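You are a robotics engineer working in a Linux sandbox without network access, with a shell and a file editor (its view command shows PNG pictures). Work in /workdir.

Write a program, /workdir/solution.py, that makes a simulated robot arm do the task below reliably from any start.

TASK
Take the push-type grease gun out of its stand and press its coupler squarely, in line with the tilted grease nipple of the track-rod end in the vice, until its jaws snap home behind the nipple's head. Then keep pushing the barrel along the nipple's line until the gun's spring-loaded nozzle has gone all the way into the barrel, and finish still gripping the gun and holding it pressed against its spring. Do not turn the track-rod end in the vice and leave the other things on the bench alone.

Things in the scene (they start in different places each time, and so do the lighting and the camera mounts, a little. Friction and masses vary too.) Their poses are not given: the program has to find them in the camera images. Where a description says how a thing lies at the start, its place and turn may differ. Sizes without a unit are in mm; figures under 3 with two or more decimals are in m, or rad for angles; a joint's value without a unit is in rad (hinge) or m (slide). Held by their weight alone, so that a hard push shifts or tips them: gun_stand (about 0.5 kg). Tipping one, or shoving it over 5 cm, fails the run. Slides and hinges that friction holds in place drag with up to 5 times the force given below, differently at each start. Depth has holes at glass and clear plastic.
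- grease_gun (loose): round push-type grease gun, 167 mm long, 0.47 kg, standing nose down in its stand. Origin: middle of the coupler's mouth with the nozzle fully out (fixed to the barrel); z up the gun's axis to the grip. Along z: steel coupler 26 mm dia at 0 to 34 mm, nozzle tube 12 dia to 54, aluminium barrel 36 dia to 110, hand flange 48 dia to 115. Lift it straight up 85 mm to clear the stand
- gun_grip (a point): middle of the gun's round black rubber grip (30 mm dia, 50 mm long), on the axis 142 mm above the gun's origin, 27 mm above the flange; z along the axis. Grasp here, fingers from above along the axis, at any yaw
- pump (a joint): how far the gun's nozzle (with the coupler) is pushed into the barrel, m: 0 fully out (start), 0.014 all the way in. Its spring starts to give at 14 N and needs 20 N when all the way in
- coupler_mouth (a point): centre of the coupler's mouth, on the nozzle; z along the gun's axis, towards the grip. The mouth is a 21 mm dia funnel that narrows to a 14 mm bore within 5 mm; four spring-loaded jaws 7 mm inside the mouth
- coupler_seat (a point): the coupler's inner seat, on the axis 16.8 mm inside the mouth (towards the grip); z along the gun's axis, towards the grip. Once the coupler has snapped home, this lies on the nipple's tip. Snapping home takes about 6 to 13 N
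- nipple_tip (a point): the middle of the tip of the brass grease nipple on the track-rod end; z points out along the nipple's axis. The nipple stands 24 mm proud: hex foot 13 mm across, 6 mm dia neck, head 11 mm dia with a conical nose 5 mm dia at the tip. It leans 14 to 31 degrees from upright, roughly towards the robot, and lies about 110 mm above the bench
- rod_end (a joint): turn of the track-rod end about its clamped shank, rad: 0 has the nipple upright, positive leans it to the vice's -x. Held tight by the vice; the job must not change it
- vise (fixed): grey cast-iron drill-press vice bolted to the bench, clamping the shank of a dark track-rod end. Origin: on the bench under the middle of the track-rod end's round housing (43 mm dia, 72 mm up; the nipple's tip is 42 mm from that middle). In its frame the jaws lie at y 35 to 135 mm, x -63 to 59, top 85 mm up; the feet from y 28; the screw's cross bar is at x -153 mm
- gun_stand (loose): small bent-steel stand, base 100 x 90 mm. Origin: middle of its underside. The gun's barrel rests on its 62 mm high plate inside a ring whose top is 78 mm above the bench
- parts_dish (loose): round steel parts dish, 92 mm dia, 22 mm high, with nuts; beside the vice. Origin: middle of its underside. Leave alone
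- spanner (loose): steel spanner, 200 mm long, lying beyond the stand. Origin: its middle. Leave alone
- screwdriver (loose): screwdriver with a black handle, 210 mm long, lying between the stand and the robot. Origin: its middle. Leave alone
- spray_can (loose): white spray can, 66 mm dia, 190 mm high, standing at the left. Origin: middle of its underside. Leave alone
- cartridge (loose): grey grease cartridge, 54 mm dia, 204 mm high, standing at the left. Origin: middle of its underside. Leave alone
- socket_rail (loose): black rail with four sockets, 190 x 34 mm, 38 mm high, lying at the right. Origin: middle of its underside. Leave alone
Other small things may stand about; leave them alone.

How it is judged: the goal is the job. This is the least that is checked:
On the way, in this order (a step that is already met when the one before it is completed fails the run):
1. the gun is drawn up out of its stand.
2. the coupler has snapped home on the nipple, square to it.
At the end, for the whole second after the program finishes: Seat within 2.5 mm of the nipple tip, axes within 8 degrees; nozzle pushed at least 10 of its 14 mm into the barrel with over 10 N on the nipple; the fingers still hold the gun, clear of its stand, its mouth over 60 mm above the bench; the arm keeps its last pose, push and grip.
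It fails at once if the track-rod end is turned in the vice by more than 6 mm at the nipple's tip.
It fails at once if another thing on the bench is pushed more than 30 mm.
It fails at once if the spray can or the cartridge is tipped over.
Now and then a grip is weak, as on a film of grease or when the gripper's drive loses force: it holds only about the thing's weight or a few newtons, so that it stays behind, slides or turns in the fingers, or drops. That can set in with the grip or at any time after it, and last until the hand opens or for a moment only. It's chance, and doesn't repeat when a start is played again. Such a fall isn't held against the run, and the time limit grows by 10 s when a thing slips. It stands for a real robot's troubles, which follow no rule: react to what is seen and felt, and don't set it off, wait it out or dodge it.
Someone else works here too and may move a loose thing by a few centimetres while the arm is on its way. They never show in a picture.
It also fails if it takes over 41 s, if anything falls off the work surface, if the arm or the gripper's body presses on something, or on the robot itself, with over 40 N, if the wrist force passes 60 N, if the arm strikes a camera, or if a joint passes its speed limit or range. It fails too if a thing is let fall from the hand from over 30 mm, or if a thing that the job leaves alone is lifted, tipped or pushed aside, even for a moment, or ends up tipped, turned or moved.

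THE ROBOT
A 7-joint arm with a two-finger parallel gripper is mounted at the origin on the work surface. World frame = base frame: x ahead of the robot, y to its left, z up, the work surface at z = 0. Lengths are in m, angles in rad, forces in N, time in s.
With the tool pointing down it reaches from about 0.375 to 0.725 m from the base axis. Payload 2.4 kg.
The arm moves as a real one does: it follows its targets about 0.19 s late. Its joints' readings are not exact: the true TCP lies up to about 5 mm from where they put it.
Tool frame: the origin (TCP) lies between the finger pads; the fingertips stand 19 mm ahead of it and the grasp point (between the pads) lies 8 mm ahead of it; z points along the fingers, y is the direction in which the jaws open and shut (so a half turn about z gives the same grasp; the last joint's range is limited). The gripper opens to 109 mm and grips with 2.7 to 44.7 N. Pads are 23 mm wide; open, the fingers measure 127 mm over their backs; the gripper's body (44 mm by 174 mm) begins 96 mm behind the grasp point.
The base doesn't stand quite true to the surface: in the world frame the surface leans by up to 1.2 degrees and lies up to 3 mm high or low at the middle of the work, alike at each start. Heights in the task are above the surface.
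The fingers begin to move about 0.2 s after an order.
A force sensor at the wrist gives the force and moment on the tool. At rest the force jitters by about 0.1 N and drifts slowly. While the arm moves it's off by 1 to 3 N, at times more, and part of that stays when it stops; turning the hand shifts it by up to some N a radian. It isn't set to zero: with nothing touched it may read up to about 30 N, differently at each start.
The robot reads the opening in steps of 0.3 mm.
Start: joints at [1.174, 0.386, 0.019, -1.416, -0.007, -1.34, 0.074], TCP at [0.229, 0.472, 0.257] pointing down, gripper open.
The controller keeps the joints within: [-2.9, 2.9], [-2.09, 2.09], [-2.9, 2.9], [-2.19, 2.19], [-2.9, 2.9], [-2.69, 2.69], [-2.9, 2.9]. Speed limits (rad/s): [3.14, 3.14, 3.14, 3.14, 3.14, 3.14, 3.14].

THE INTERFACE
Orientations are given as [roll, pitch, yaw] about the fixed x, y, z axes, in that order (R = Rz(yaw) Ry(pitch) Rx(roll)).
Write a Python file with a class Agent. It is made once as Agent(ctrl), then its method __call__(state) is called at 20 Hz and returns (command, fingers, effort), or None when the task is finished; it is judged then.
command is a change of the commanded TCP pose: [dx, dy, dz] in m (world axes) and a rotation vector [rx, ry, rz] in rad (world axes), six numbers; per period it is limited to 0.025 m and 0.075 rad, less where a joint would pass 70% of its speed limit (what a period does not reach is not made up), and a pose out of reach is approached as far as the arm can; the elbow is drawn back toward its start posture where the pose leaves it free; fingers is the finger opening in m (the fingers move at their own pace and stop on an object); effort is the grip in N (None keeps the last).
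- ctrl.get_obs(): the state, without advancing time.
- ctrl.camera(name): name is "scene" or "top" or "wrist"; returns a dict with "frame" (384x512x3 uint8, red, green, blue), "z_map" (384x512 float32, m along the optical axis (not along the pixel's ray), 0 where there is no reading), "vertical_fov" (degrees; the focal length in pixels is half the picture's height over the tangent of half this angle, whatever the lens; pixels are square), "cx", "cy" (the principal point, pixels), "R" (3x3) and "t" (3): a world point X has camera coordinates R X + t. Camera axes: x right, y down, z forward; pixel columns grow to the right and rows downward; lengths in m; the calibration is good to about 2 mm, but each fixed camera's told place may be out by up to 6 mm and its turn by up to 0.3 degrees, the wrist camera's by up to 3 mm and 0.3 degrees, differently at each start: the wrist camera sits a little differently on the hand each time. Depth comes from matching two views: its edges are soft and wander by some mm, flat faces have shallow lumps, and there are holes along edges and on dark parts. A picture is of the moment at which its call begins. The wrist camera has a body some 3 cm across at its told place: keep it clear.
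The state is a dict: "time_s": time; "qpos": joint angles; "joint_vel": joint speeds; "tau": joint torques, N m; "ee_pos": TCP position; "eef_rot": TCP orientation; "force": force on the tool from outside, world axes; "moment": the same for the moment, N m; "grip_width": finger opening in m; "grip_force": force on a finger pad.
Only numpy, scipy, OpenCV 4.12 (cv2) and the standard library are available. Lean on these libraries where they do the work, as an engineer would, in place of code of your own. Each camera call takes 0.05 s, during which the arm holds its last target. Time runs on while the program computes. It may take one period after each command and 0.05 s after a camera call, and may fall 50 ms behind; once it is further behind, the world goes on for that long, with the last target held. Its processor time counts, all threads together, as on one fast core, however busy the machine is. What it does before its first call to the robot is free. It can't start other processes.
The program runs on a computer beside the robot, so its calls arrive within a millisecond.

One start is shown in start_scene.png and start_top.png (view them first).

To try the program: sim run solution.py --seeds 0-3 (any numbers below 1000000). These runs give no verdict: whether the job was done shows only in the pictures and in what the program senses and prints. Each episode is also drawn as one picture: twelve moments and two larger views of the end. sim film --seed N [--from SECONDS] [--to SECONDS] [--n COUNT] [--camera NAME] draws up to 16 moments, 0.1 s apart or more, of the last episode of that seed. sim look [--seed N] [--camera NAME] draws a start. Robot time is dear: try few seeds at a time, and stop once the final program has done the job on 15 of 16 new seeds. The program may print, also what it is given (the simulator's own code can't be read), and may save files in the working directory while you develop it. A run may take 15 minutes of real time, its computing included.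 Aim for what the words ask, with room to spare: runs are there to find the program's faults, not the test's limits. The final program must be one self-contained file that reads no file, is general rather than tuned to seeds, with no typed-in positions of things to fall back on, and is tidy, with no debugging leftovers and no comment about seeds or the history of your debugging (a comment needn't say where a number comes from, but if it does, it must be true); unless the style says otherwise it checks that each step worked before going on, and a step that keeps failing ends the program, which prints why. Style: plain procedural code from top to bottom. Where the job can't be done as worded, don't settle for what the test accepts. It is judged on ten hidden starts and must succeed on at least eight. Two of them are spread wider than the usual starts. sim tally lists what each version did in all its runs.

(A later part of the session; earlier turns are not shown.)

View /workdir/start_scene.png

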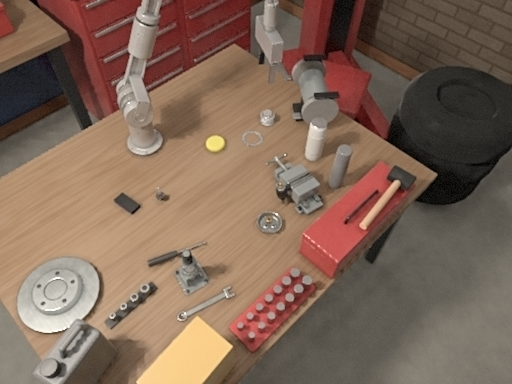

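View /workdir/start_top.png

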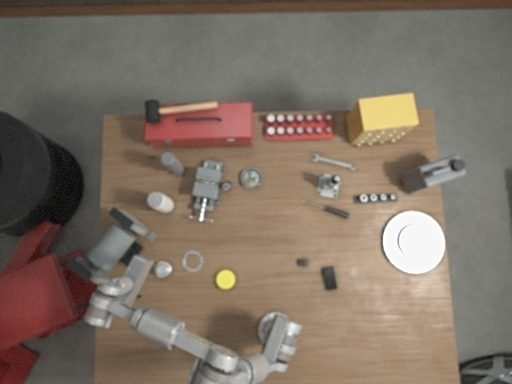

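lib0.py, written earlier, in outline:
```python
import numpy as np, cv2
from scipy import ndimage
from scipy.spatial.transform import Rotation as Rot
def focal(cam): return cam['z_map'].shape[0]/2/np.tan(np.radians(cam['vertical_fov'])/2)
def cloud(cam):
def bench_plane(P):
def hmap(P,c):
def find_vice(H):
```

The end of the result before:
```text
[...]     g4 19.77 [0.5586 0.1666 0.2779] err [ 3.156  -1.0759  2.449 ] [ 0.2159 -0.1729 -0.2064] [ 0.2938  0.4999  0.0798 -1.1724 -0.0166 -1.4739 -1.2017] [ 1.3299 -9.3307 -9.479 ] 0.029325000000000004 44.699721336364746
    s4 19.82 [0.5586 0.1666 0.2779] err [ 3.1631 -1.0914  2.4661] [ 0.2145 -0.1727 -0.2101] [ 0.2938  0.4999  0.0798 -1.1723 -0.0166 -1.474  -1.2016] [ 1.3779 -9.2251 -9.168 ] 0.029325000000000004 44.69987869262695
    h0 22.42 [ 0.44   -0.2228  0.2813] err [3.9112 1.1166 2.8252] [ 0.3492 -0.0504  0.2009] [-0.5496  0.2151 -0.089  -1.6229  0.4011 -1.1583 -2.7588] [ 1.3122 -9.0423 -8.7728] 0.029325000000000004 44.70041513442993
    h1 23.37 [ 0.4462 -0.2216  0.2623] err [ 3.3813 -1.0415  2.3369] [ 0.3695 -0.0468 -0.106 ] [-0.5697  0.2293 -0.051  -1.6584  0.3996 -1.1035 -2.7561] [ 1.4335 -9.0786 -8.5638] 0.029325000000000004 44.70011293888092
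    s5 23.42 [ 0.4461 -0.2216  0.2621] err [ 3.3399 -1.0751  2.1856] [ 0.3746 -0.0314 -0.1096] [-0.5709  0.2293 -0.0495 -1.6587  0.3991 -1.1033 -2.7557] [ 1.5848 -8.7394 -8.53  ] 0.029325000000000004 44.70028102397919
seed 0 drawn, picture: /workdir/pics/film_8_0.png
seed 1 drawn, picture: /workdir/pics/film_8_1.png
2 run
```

```bash
cd /workdir; cat > v1.py <<'E'
import pickle,sys
from lib0 import *
d=pickle.load(open(sys.argv[1],'rb'));ims=[]
for k in sys.argv[2:]:
    st,c=d[k];z=c['z_map'];h=cv2.applyColorMap(np.clip((z-.1)/0.3*255,0,255).astype('u1'),cv2.COLORMAP_TURBO);h[z==0]=0
    ims.append(np.hstack([c['frame'][...,::-1],h]))
cv2.imwrite('pics/a.png',np.vstack([np.hstack(ims[i:i+2]) for i in range(0,len(ims),2)]))
E
python3 v1.py d/p1_0.pkl n0 n1 n2 n4 g1 g3 g4 h1
```

View /workdir/pics/a.png

View /workdir/pics/film_8_0.png

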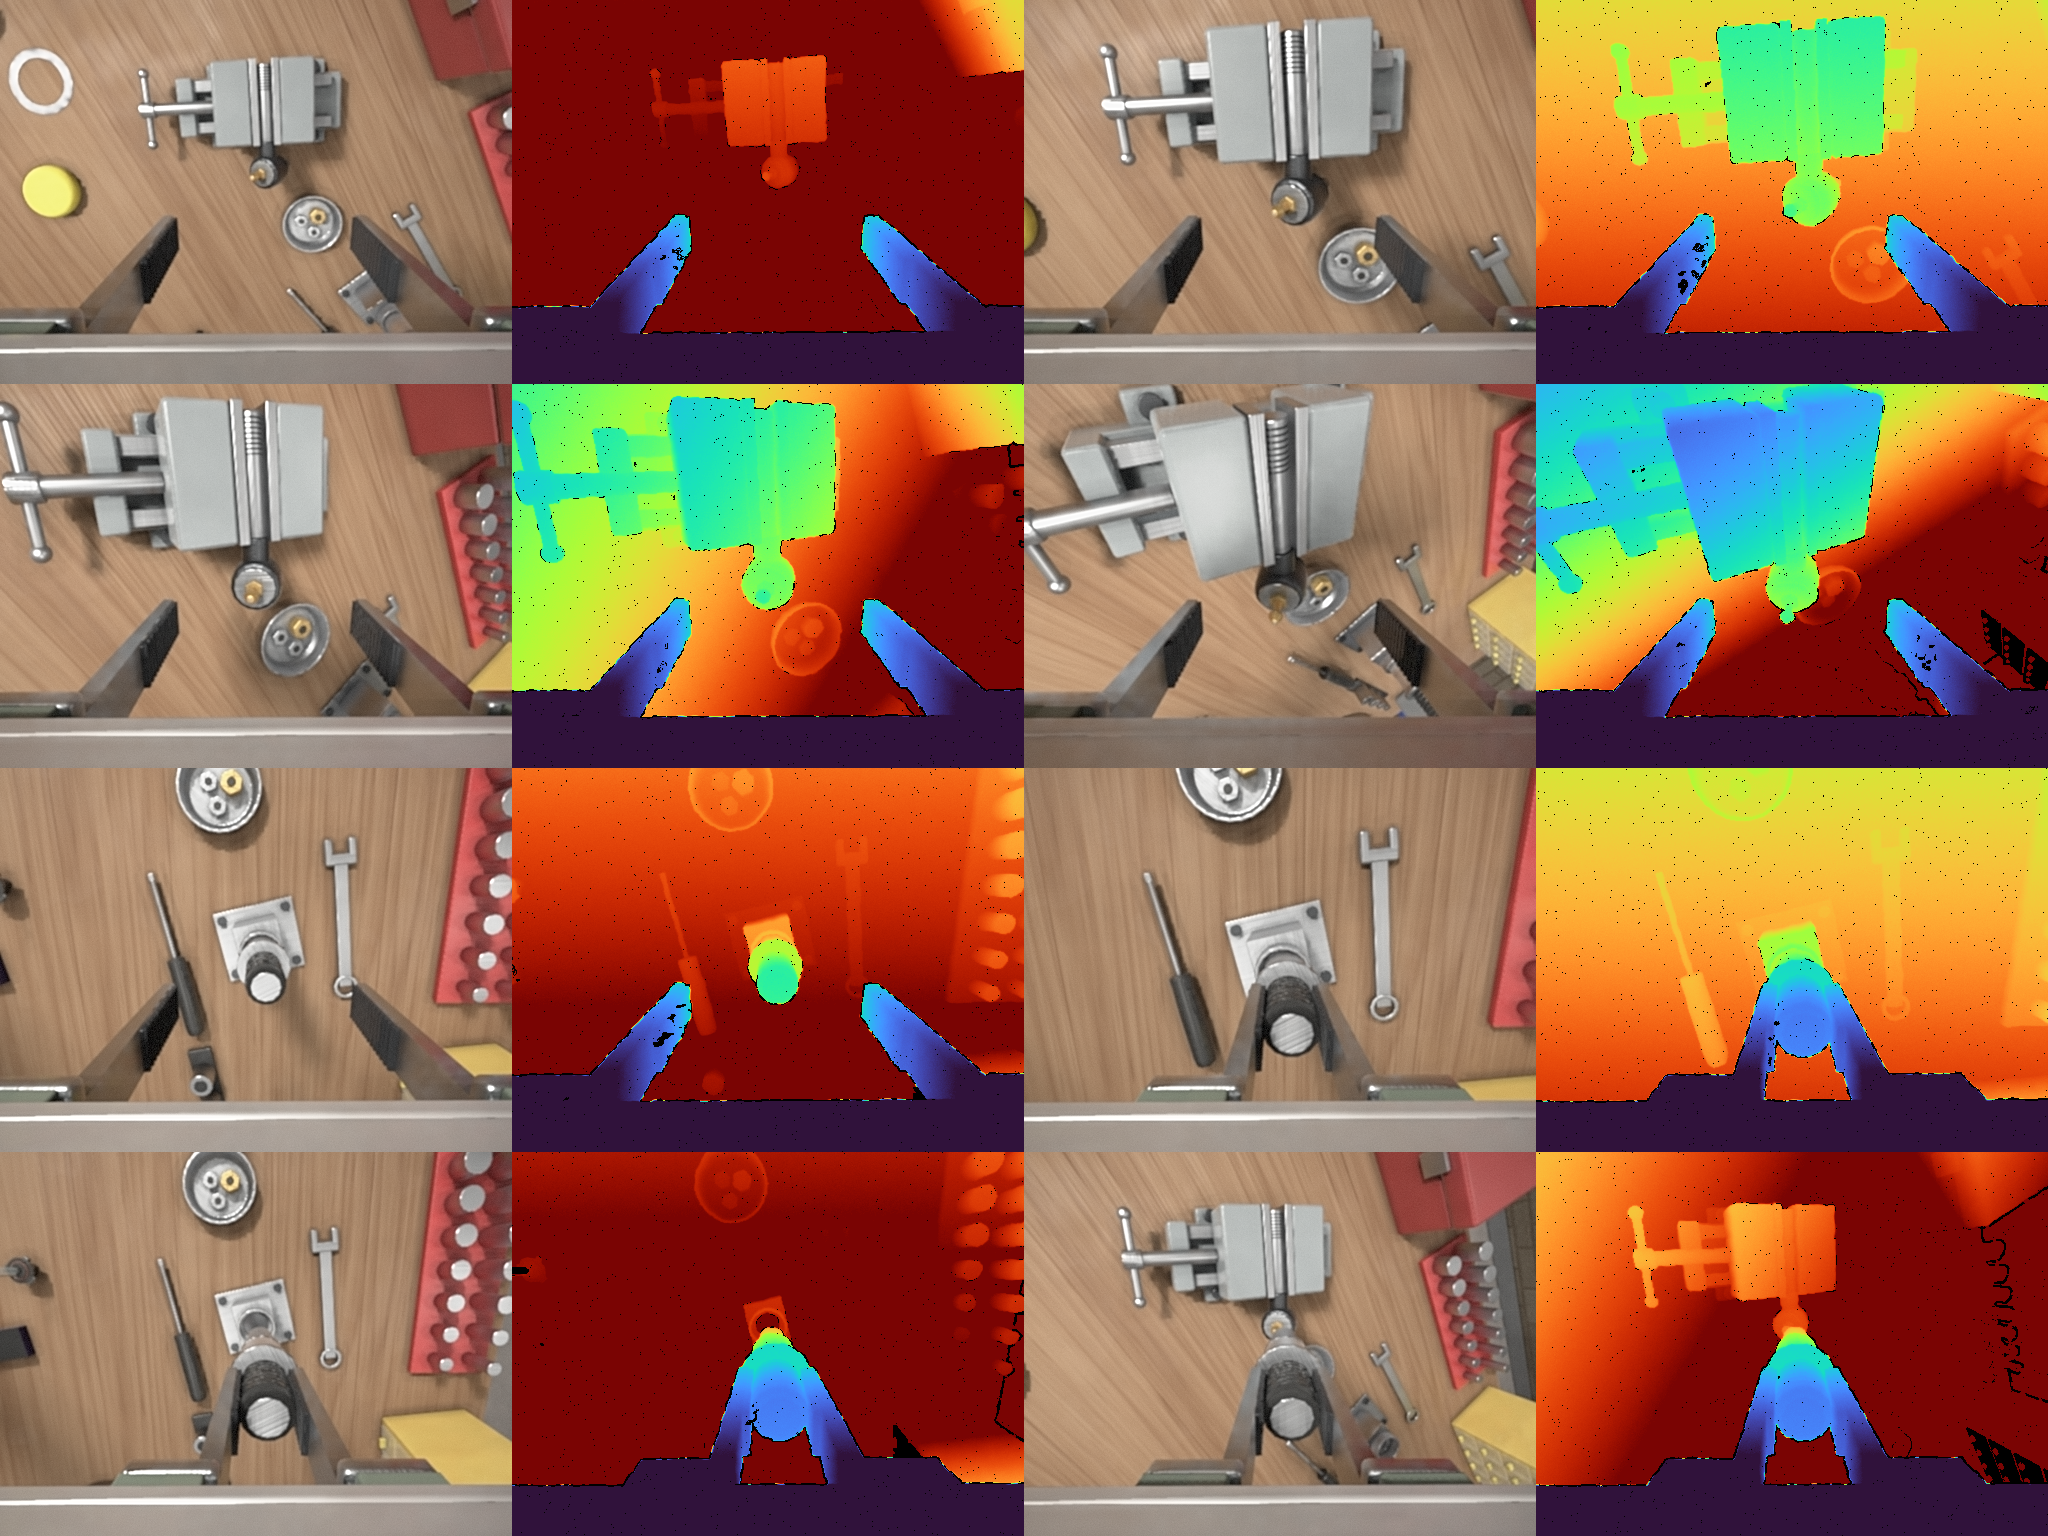

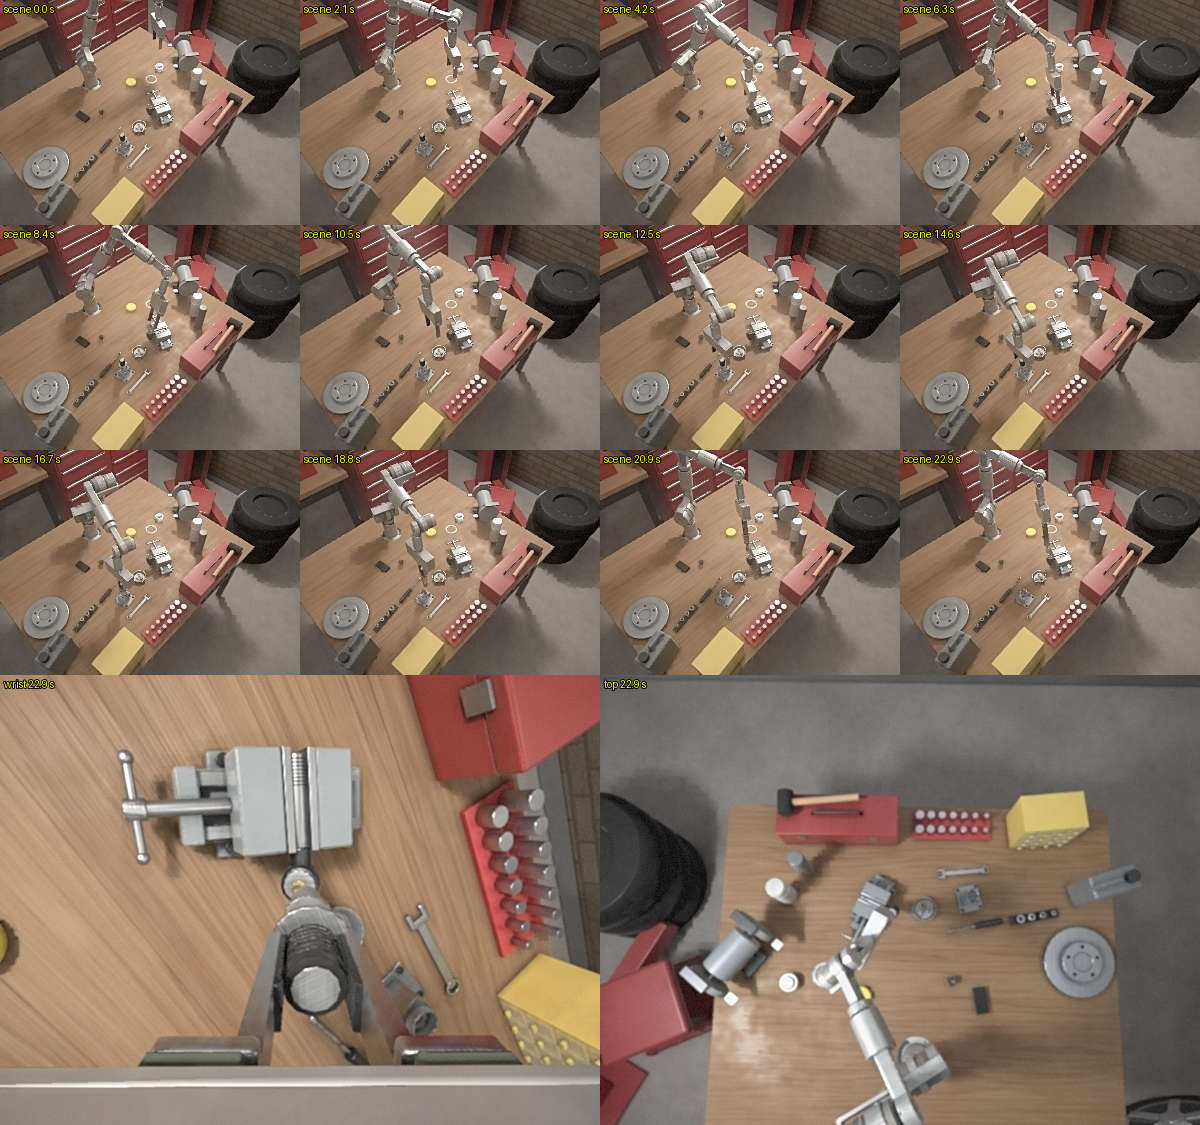

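```bash
cd /workdir; cat > v2.py <<'E'
import pickle,sys
from lib0 import *
rows=[]
for f in ['d/p1_0.pkl','d/p1_1.pkl']:
  d=pickle.load(open(f,'rb'));hc,V,g,pl=d['vice'];a=[];b=[]
  for k in ['n1','n2','n3','n4','h0']:
    st,c=d[k];q=c['R']@(hc+V@[-.01,0,.02])+c['t'];u=int(q[0]/q[2]*focal(c)+c['cx']);v=int(q[1]/q[2]*focal(c)+c['cy'])
    z=c['z_map'];h=cv2.applyColorMap(np.clip((z-q[2]+.03)/0.06*255,0,255).astype('u1'),cv2.COLORMAP_TURBO);h[z==0]=0
    s=np.s_[v-40:v+40,u-40:u+40]
    a.append(cv2.resize(c['frame'][s][...,::-1],None,fx=5,fy=5,interpolation=cv2.INTER_CUBIC));b.append(cv2.resize(h[s],None,fx=5,fy=5,interpolation=cv2.INTER_NEAREST))
  rows+=[np.hstack(a),np.hstack(b)]
cv2.imwrite('pics/a.png',np.vstack(rows))
# side plots
def plot(x,y,col,x0,y0,w,h,s=6):
    im=np.full((h*s,w*s,3),255,'u1')
    for t in range(-200,201,10):
        cv2.line(im,(int((t-x0)*s),0),(int((t-x0)*s),h*s),(0,0,255) if t==0 else (220,220,220));cv2.line(im,(0,int((y0+h-t)*s)),(w*s,int((y0+h-t)*s)),(0,0,255) if t==0 else (220,220,220))
    for X,Y,C in zip(x,y,col): cv2.circle(im,(int((X-x0)*s),int((y0+h-Y)*s)),1,[int(k) for k in C[::-1]],-1)
    return im
rows=[]
for f in ['d/p1_0.pkl','d/p1_1.pkl']:
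  d=pickle.load(open(f,'rb'));hc,V,g,pl=d['vice'];a=[];b=[]
  for k in ['n1','n2','n3','n4']:
    st,c=d[k];P=(cloud(c)-hc)@V*1e3;m=(np.linalg.norm(P,axis=2)<55)&(P[...,1]<25)&(c['z_map']>0);Q=P[m];col=c['frame'][m]*.8
    a.append(plot(Q[:,0],Q[:,2],col,-40,-15,80,65));b.append(plot(Q[:,1],Q[:,2],col,-40,-15,80,65))
  rows+=[np.hstack(a),np.hstack(b)]
cv2.imwrite('pics/b.png',np.vstack(rows))
rows=[]
for f in ['d/p1_0.pkl','d/p1_1.pkl']:
  d=pickle.load(open(f,'rb'));a=[]
  for k in ['g2','g4','h0']:
    st,c=d[k];R=Rot.from_euler('xyz',st['eef_rot']).as_matrix();P=(cloud(c)-st['ee_pos'])@R*1e3;m=(np.linalg.norm(P[...,:2],axis=2)<35)&(c['z_map']>0);Q=P[m];col=c['frame'][m]*.8
    a+=[plot(Q[:,0],-Q[:,2],col,-35,-165,70,215,4),plot(Q[:,1],-Q[:,2],col,-35,-165,70,215,4)]
  rows+=[np.hstack(a)]
cv2.imwrite('pics/c.png',np.vstack(rows))
E
python3 v2.py
```

View /workdir/pics/a.png

View /workdir/pics/b.png

View /workdir/pics/c.png

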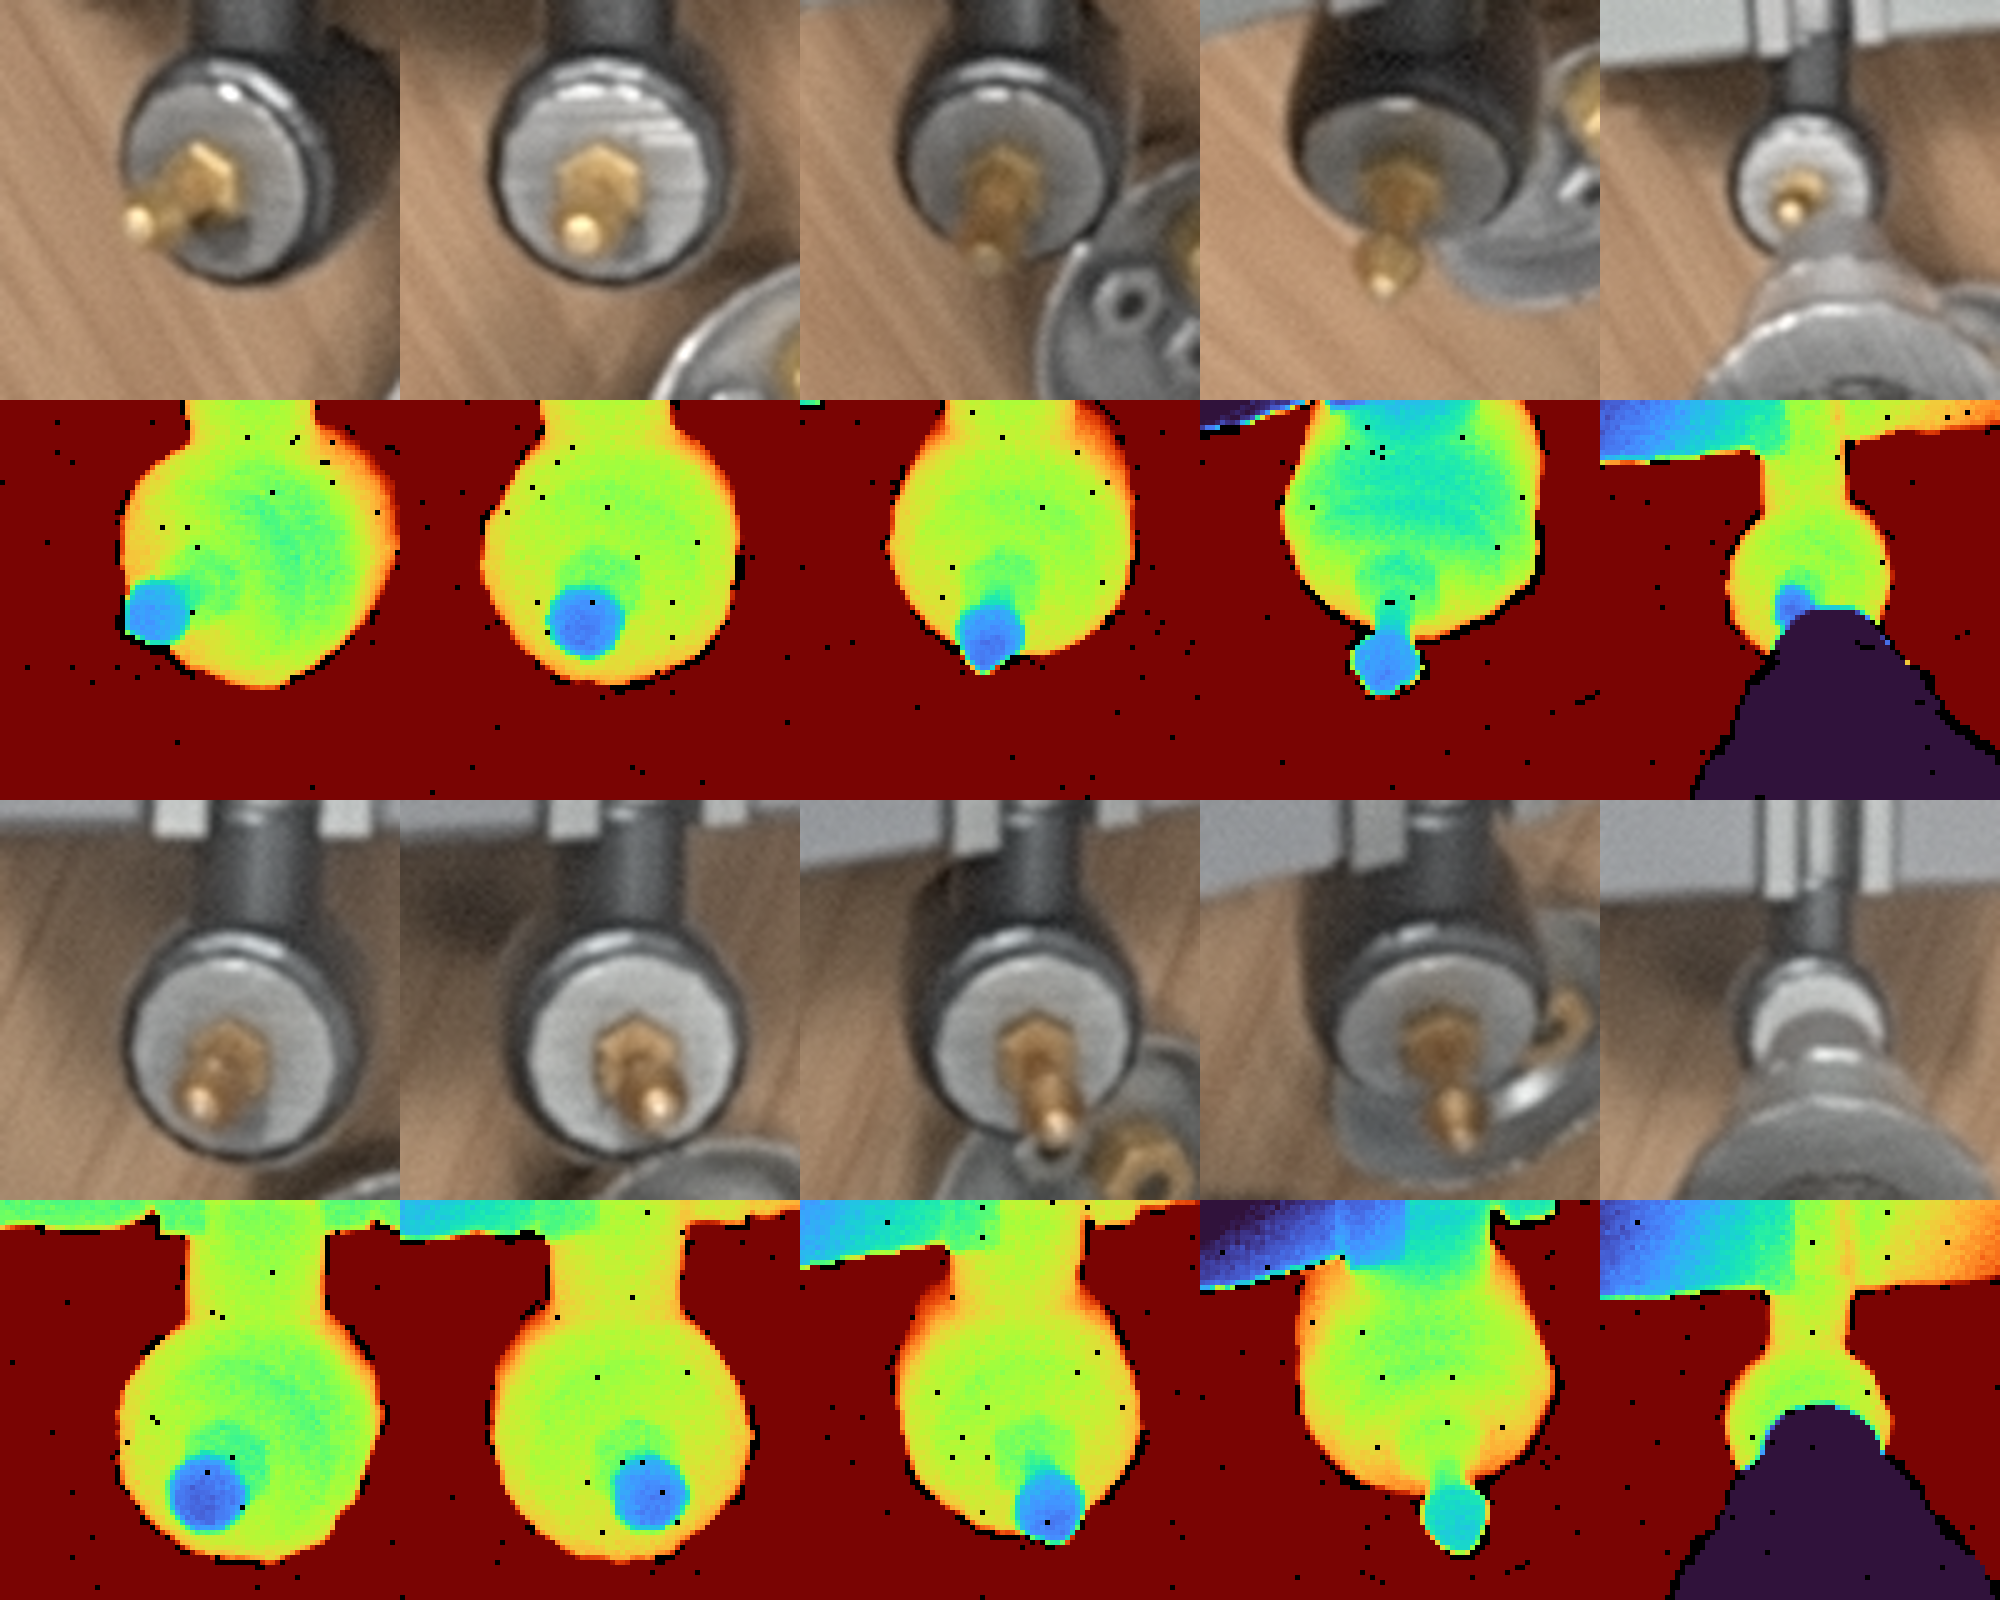

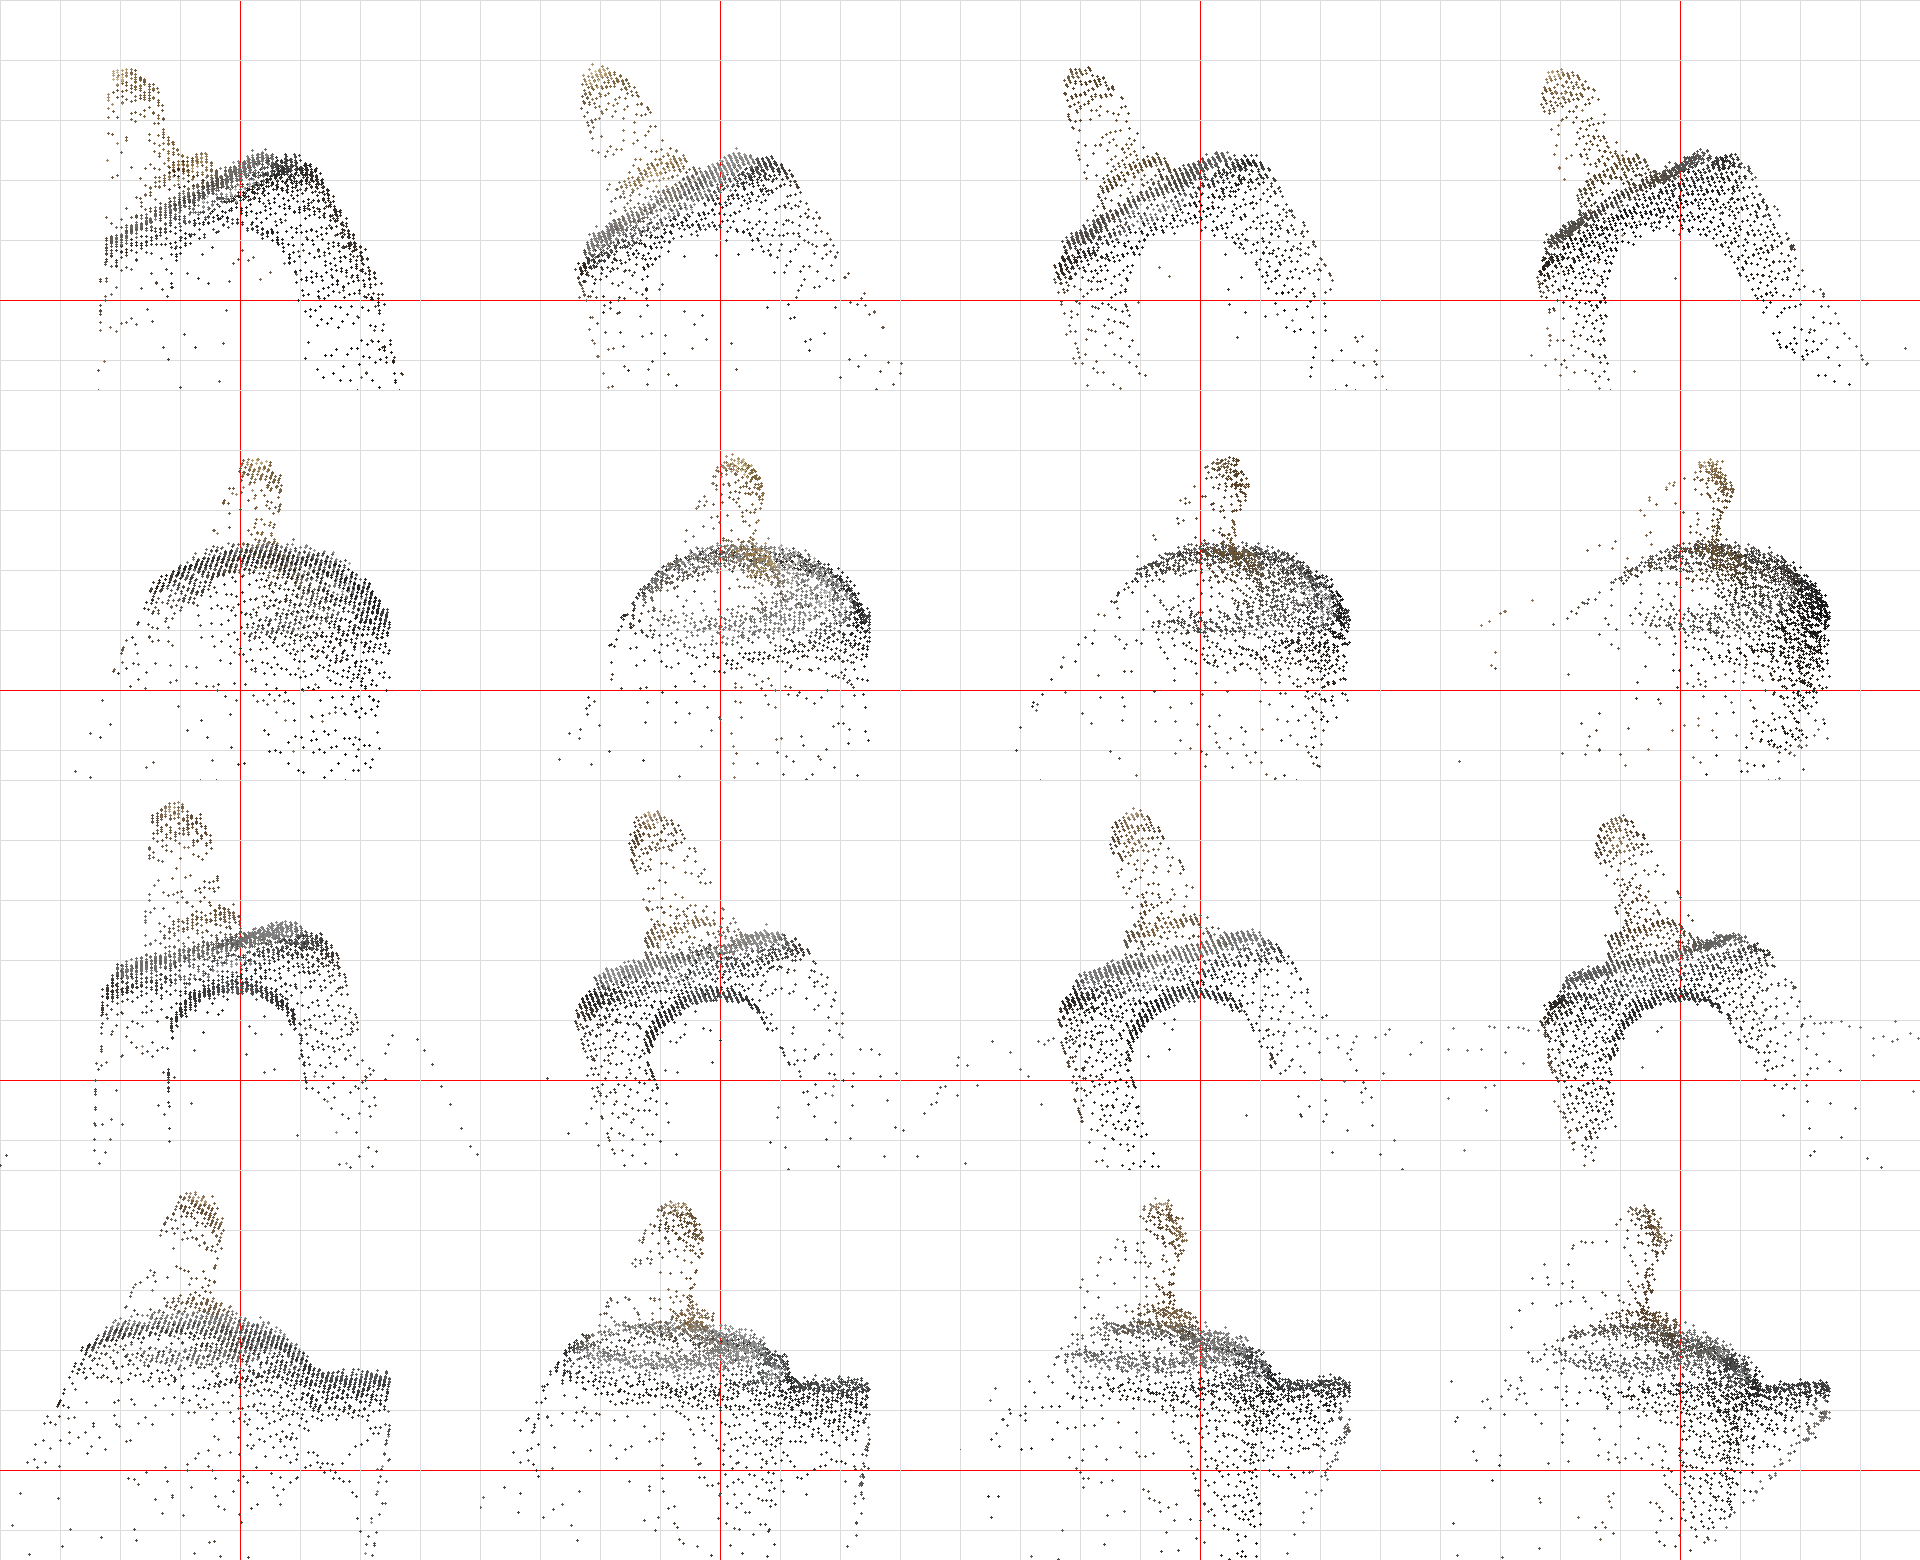

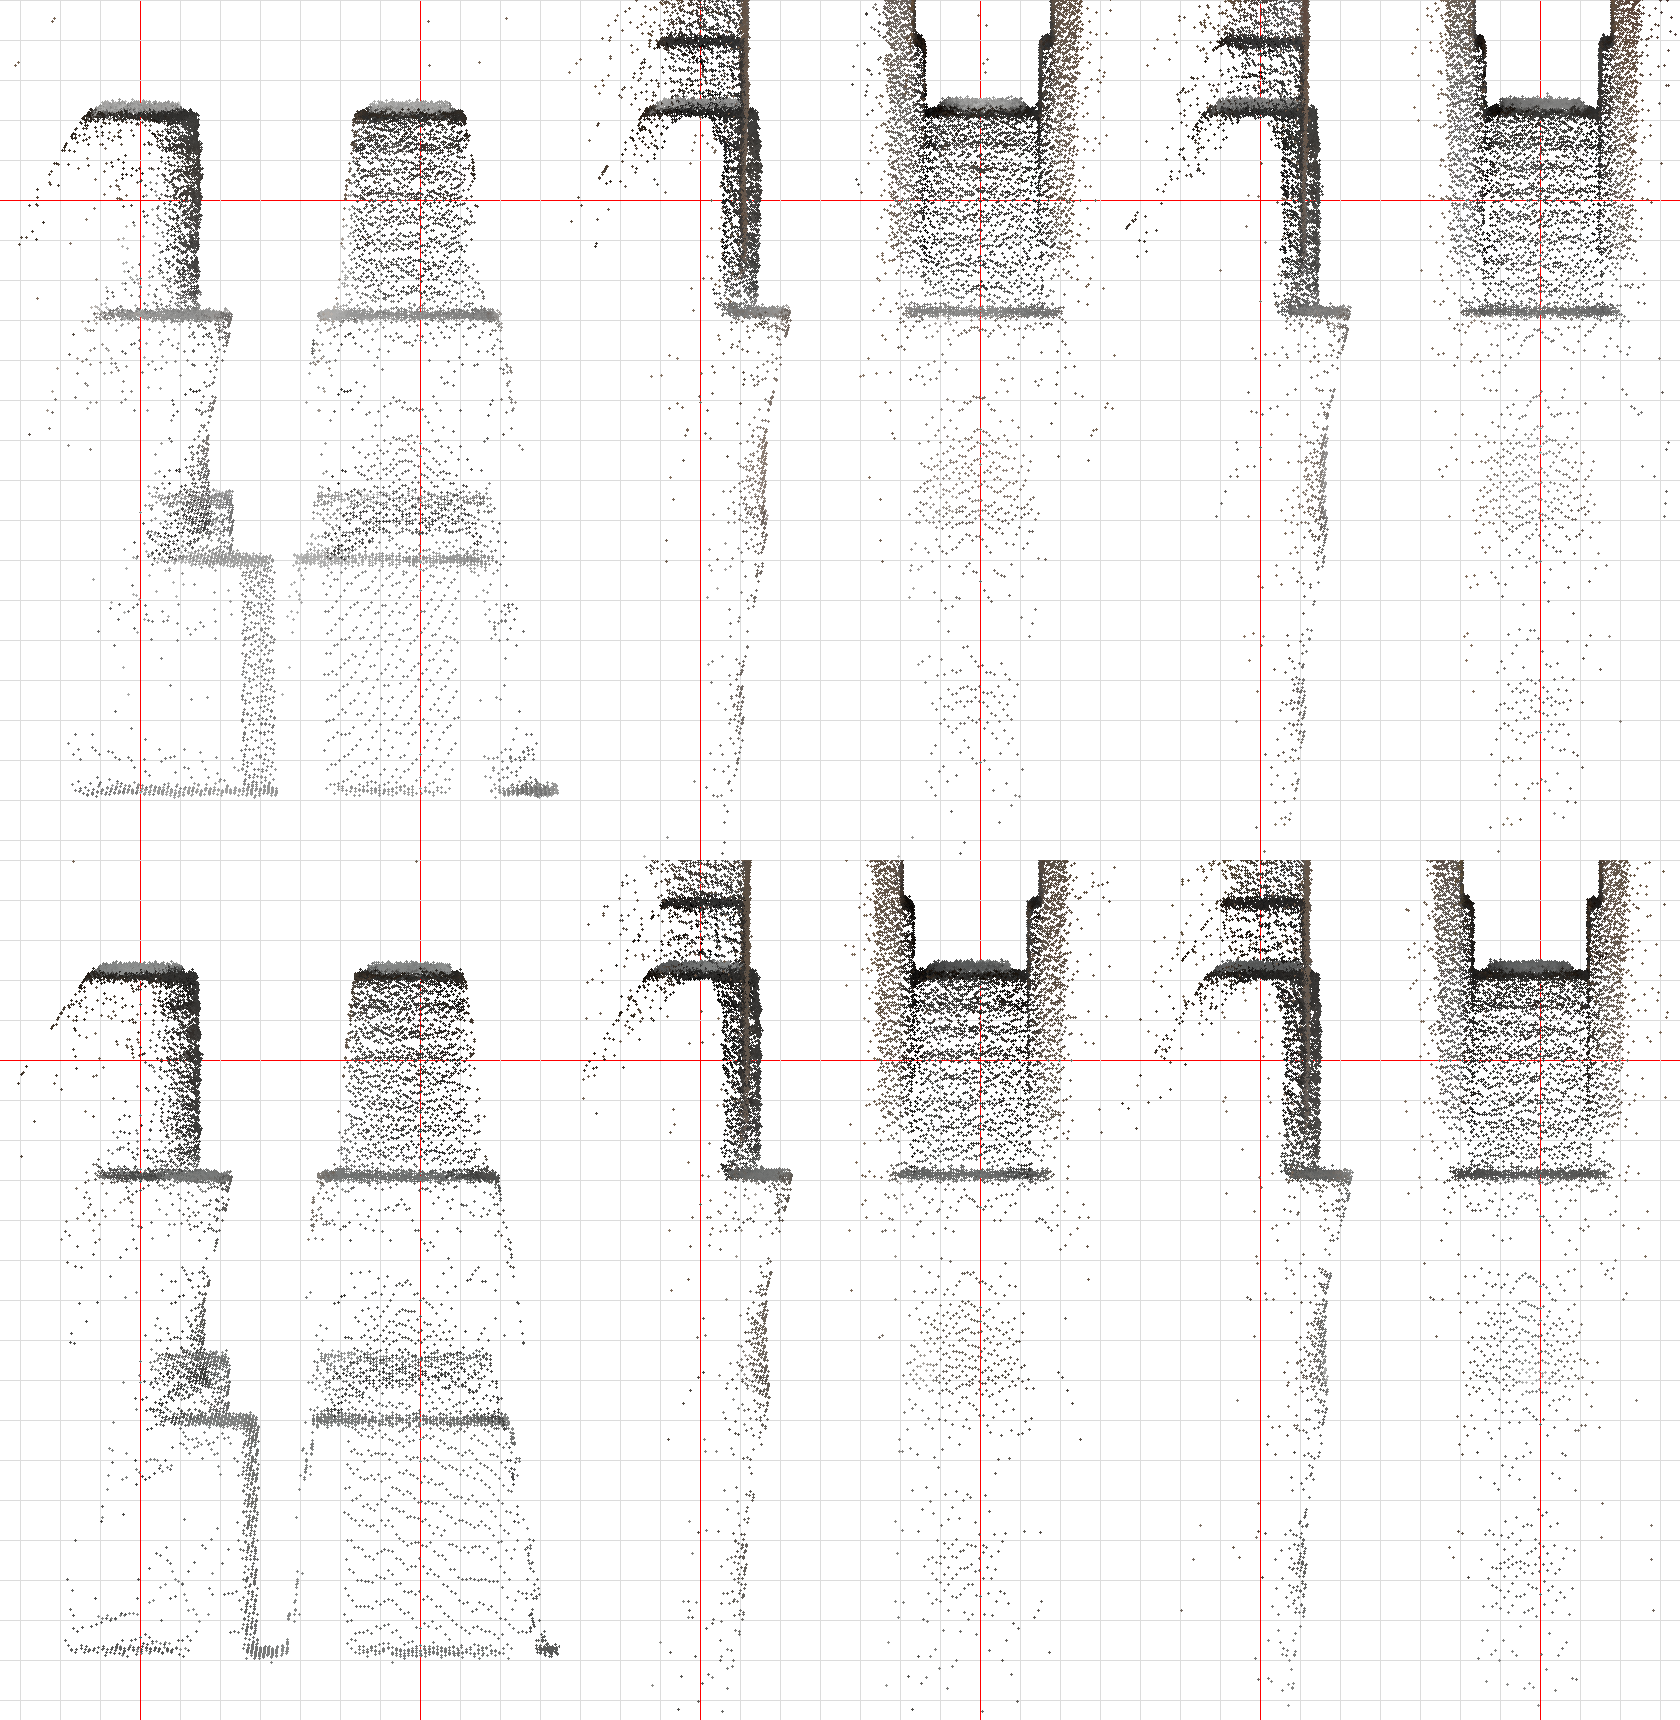

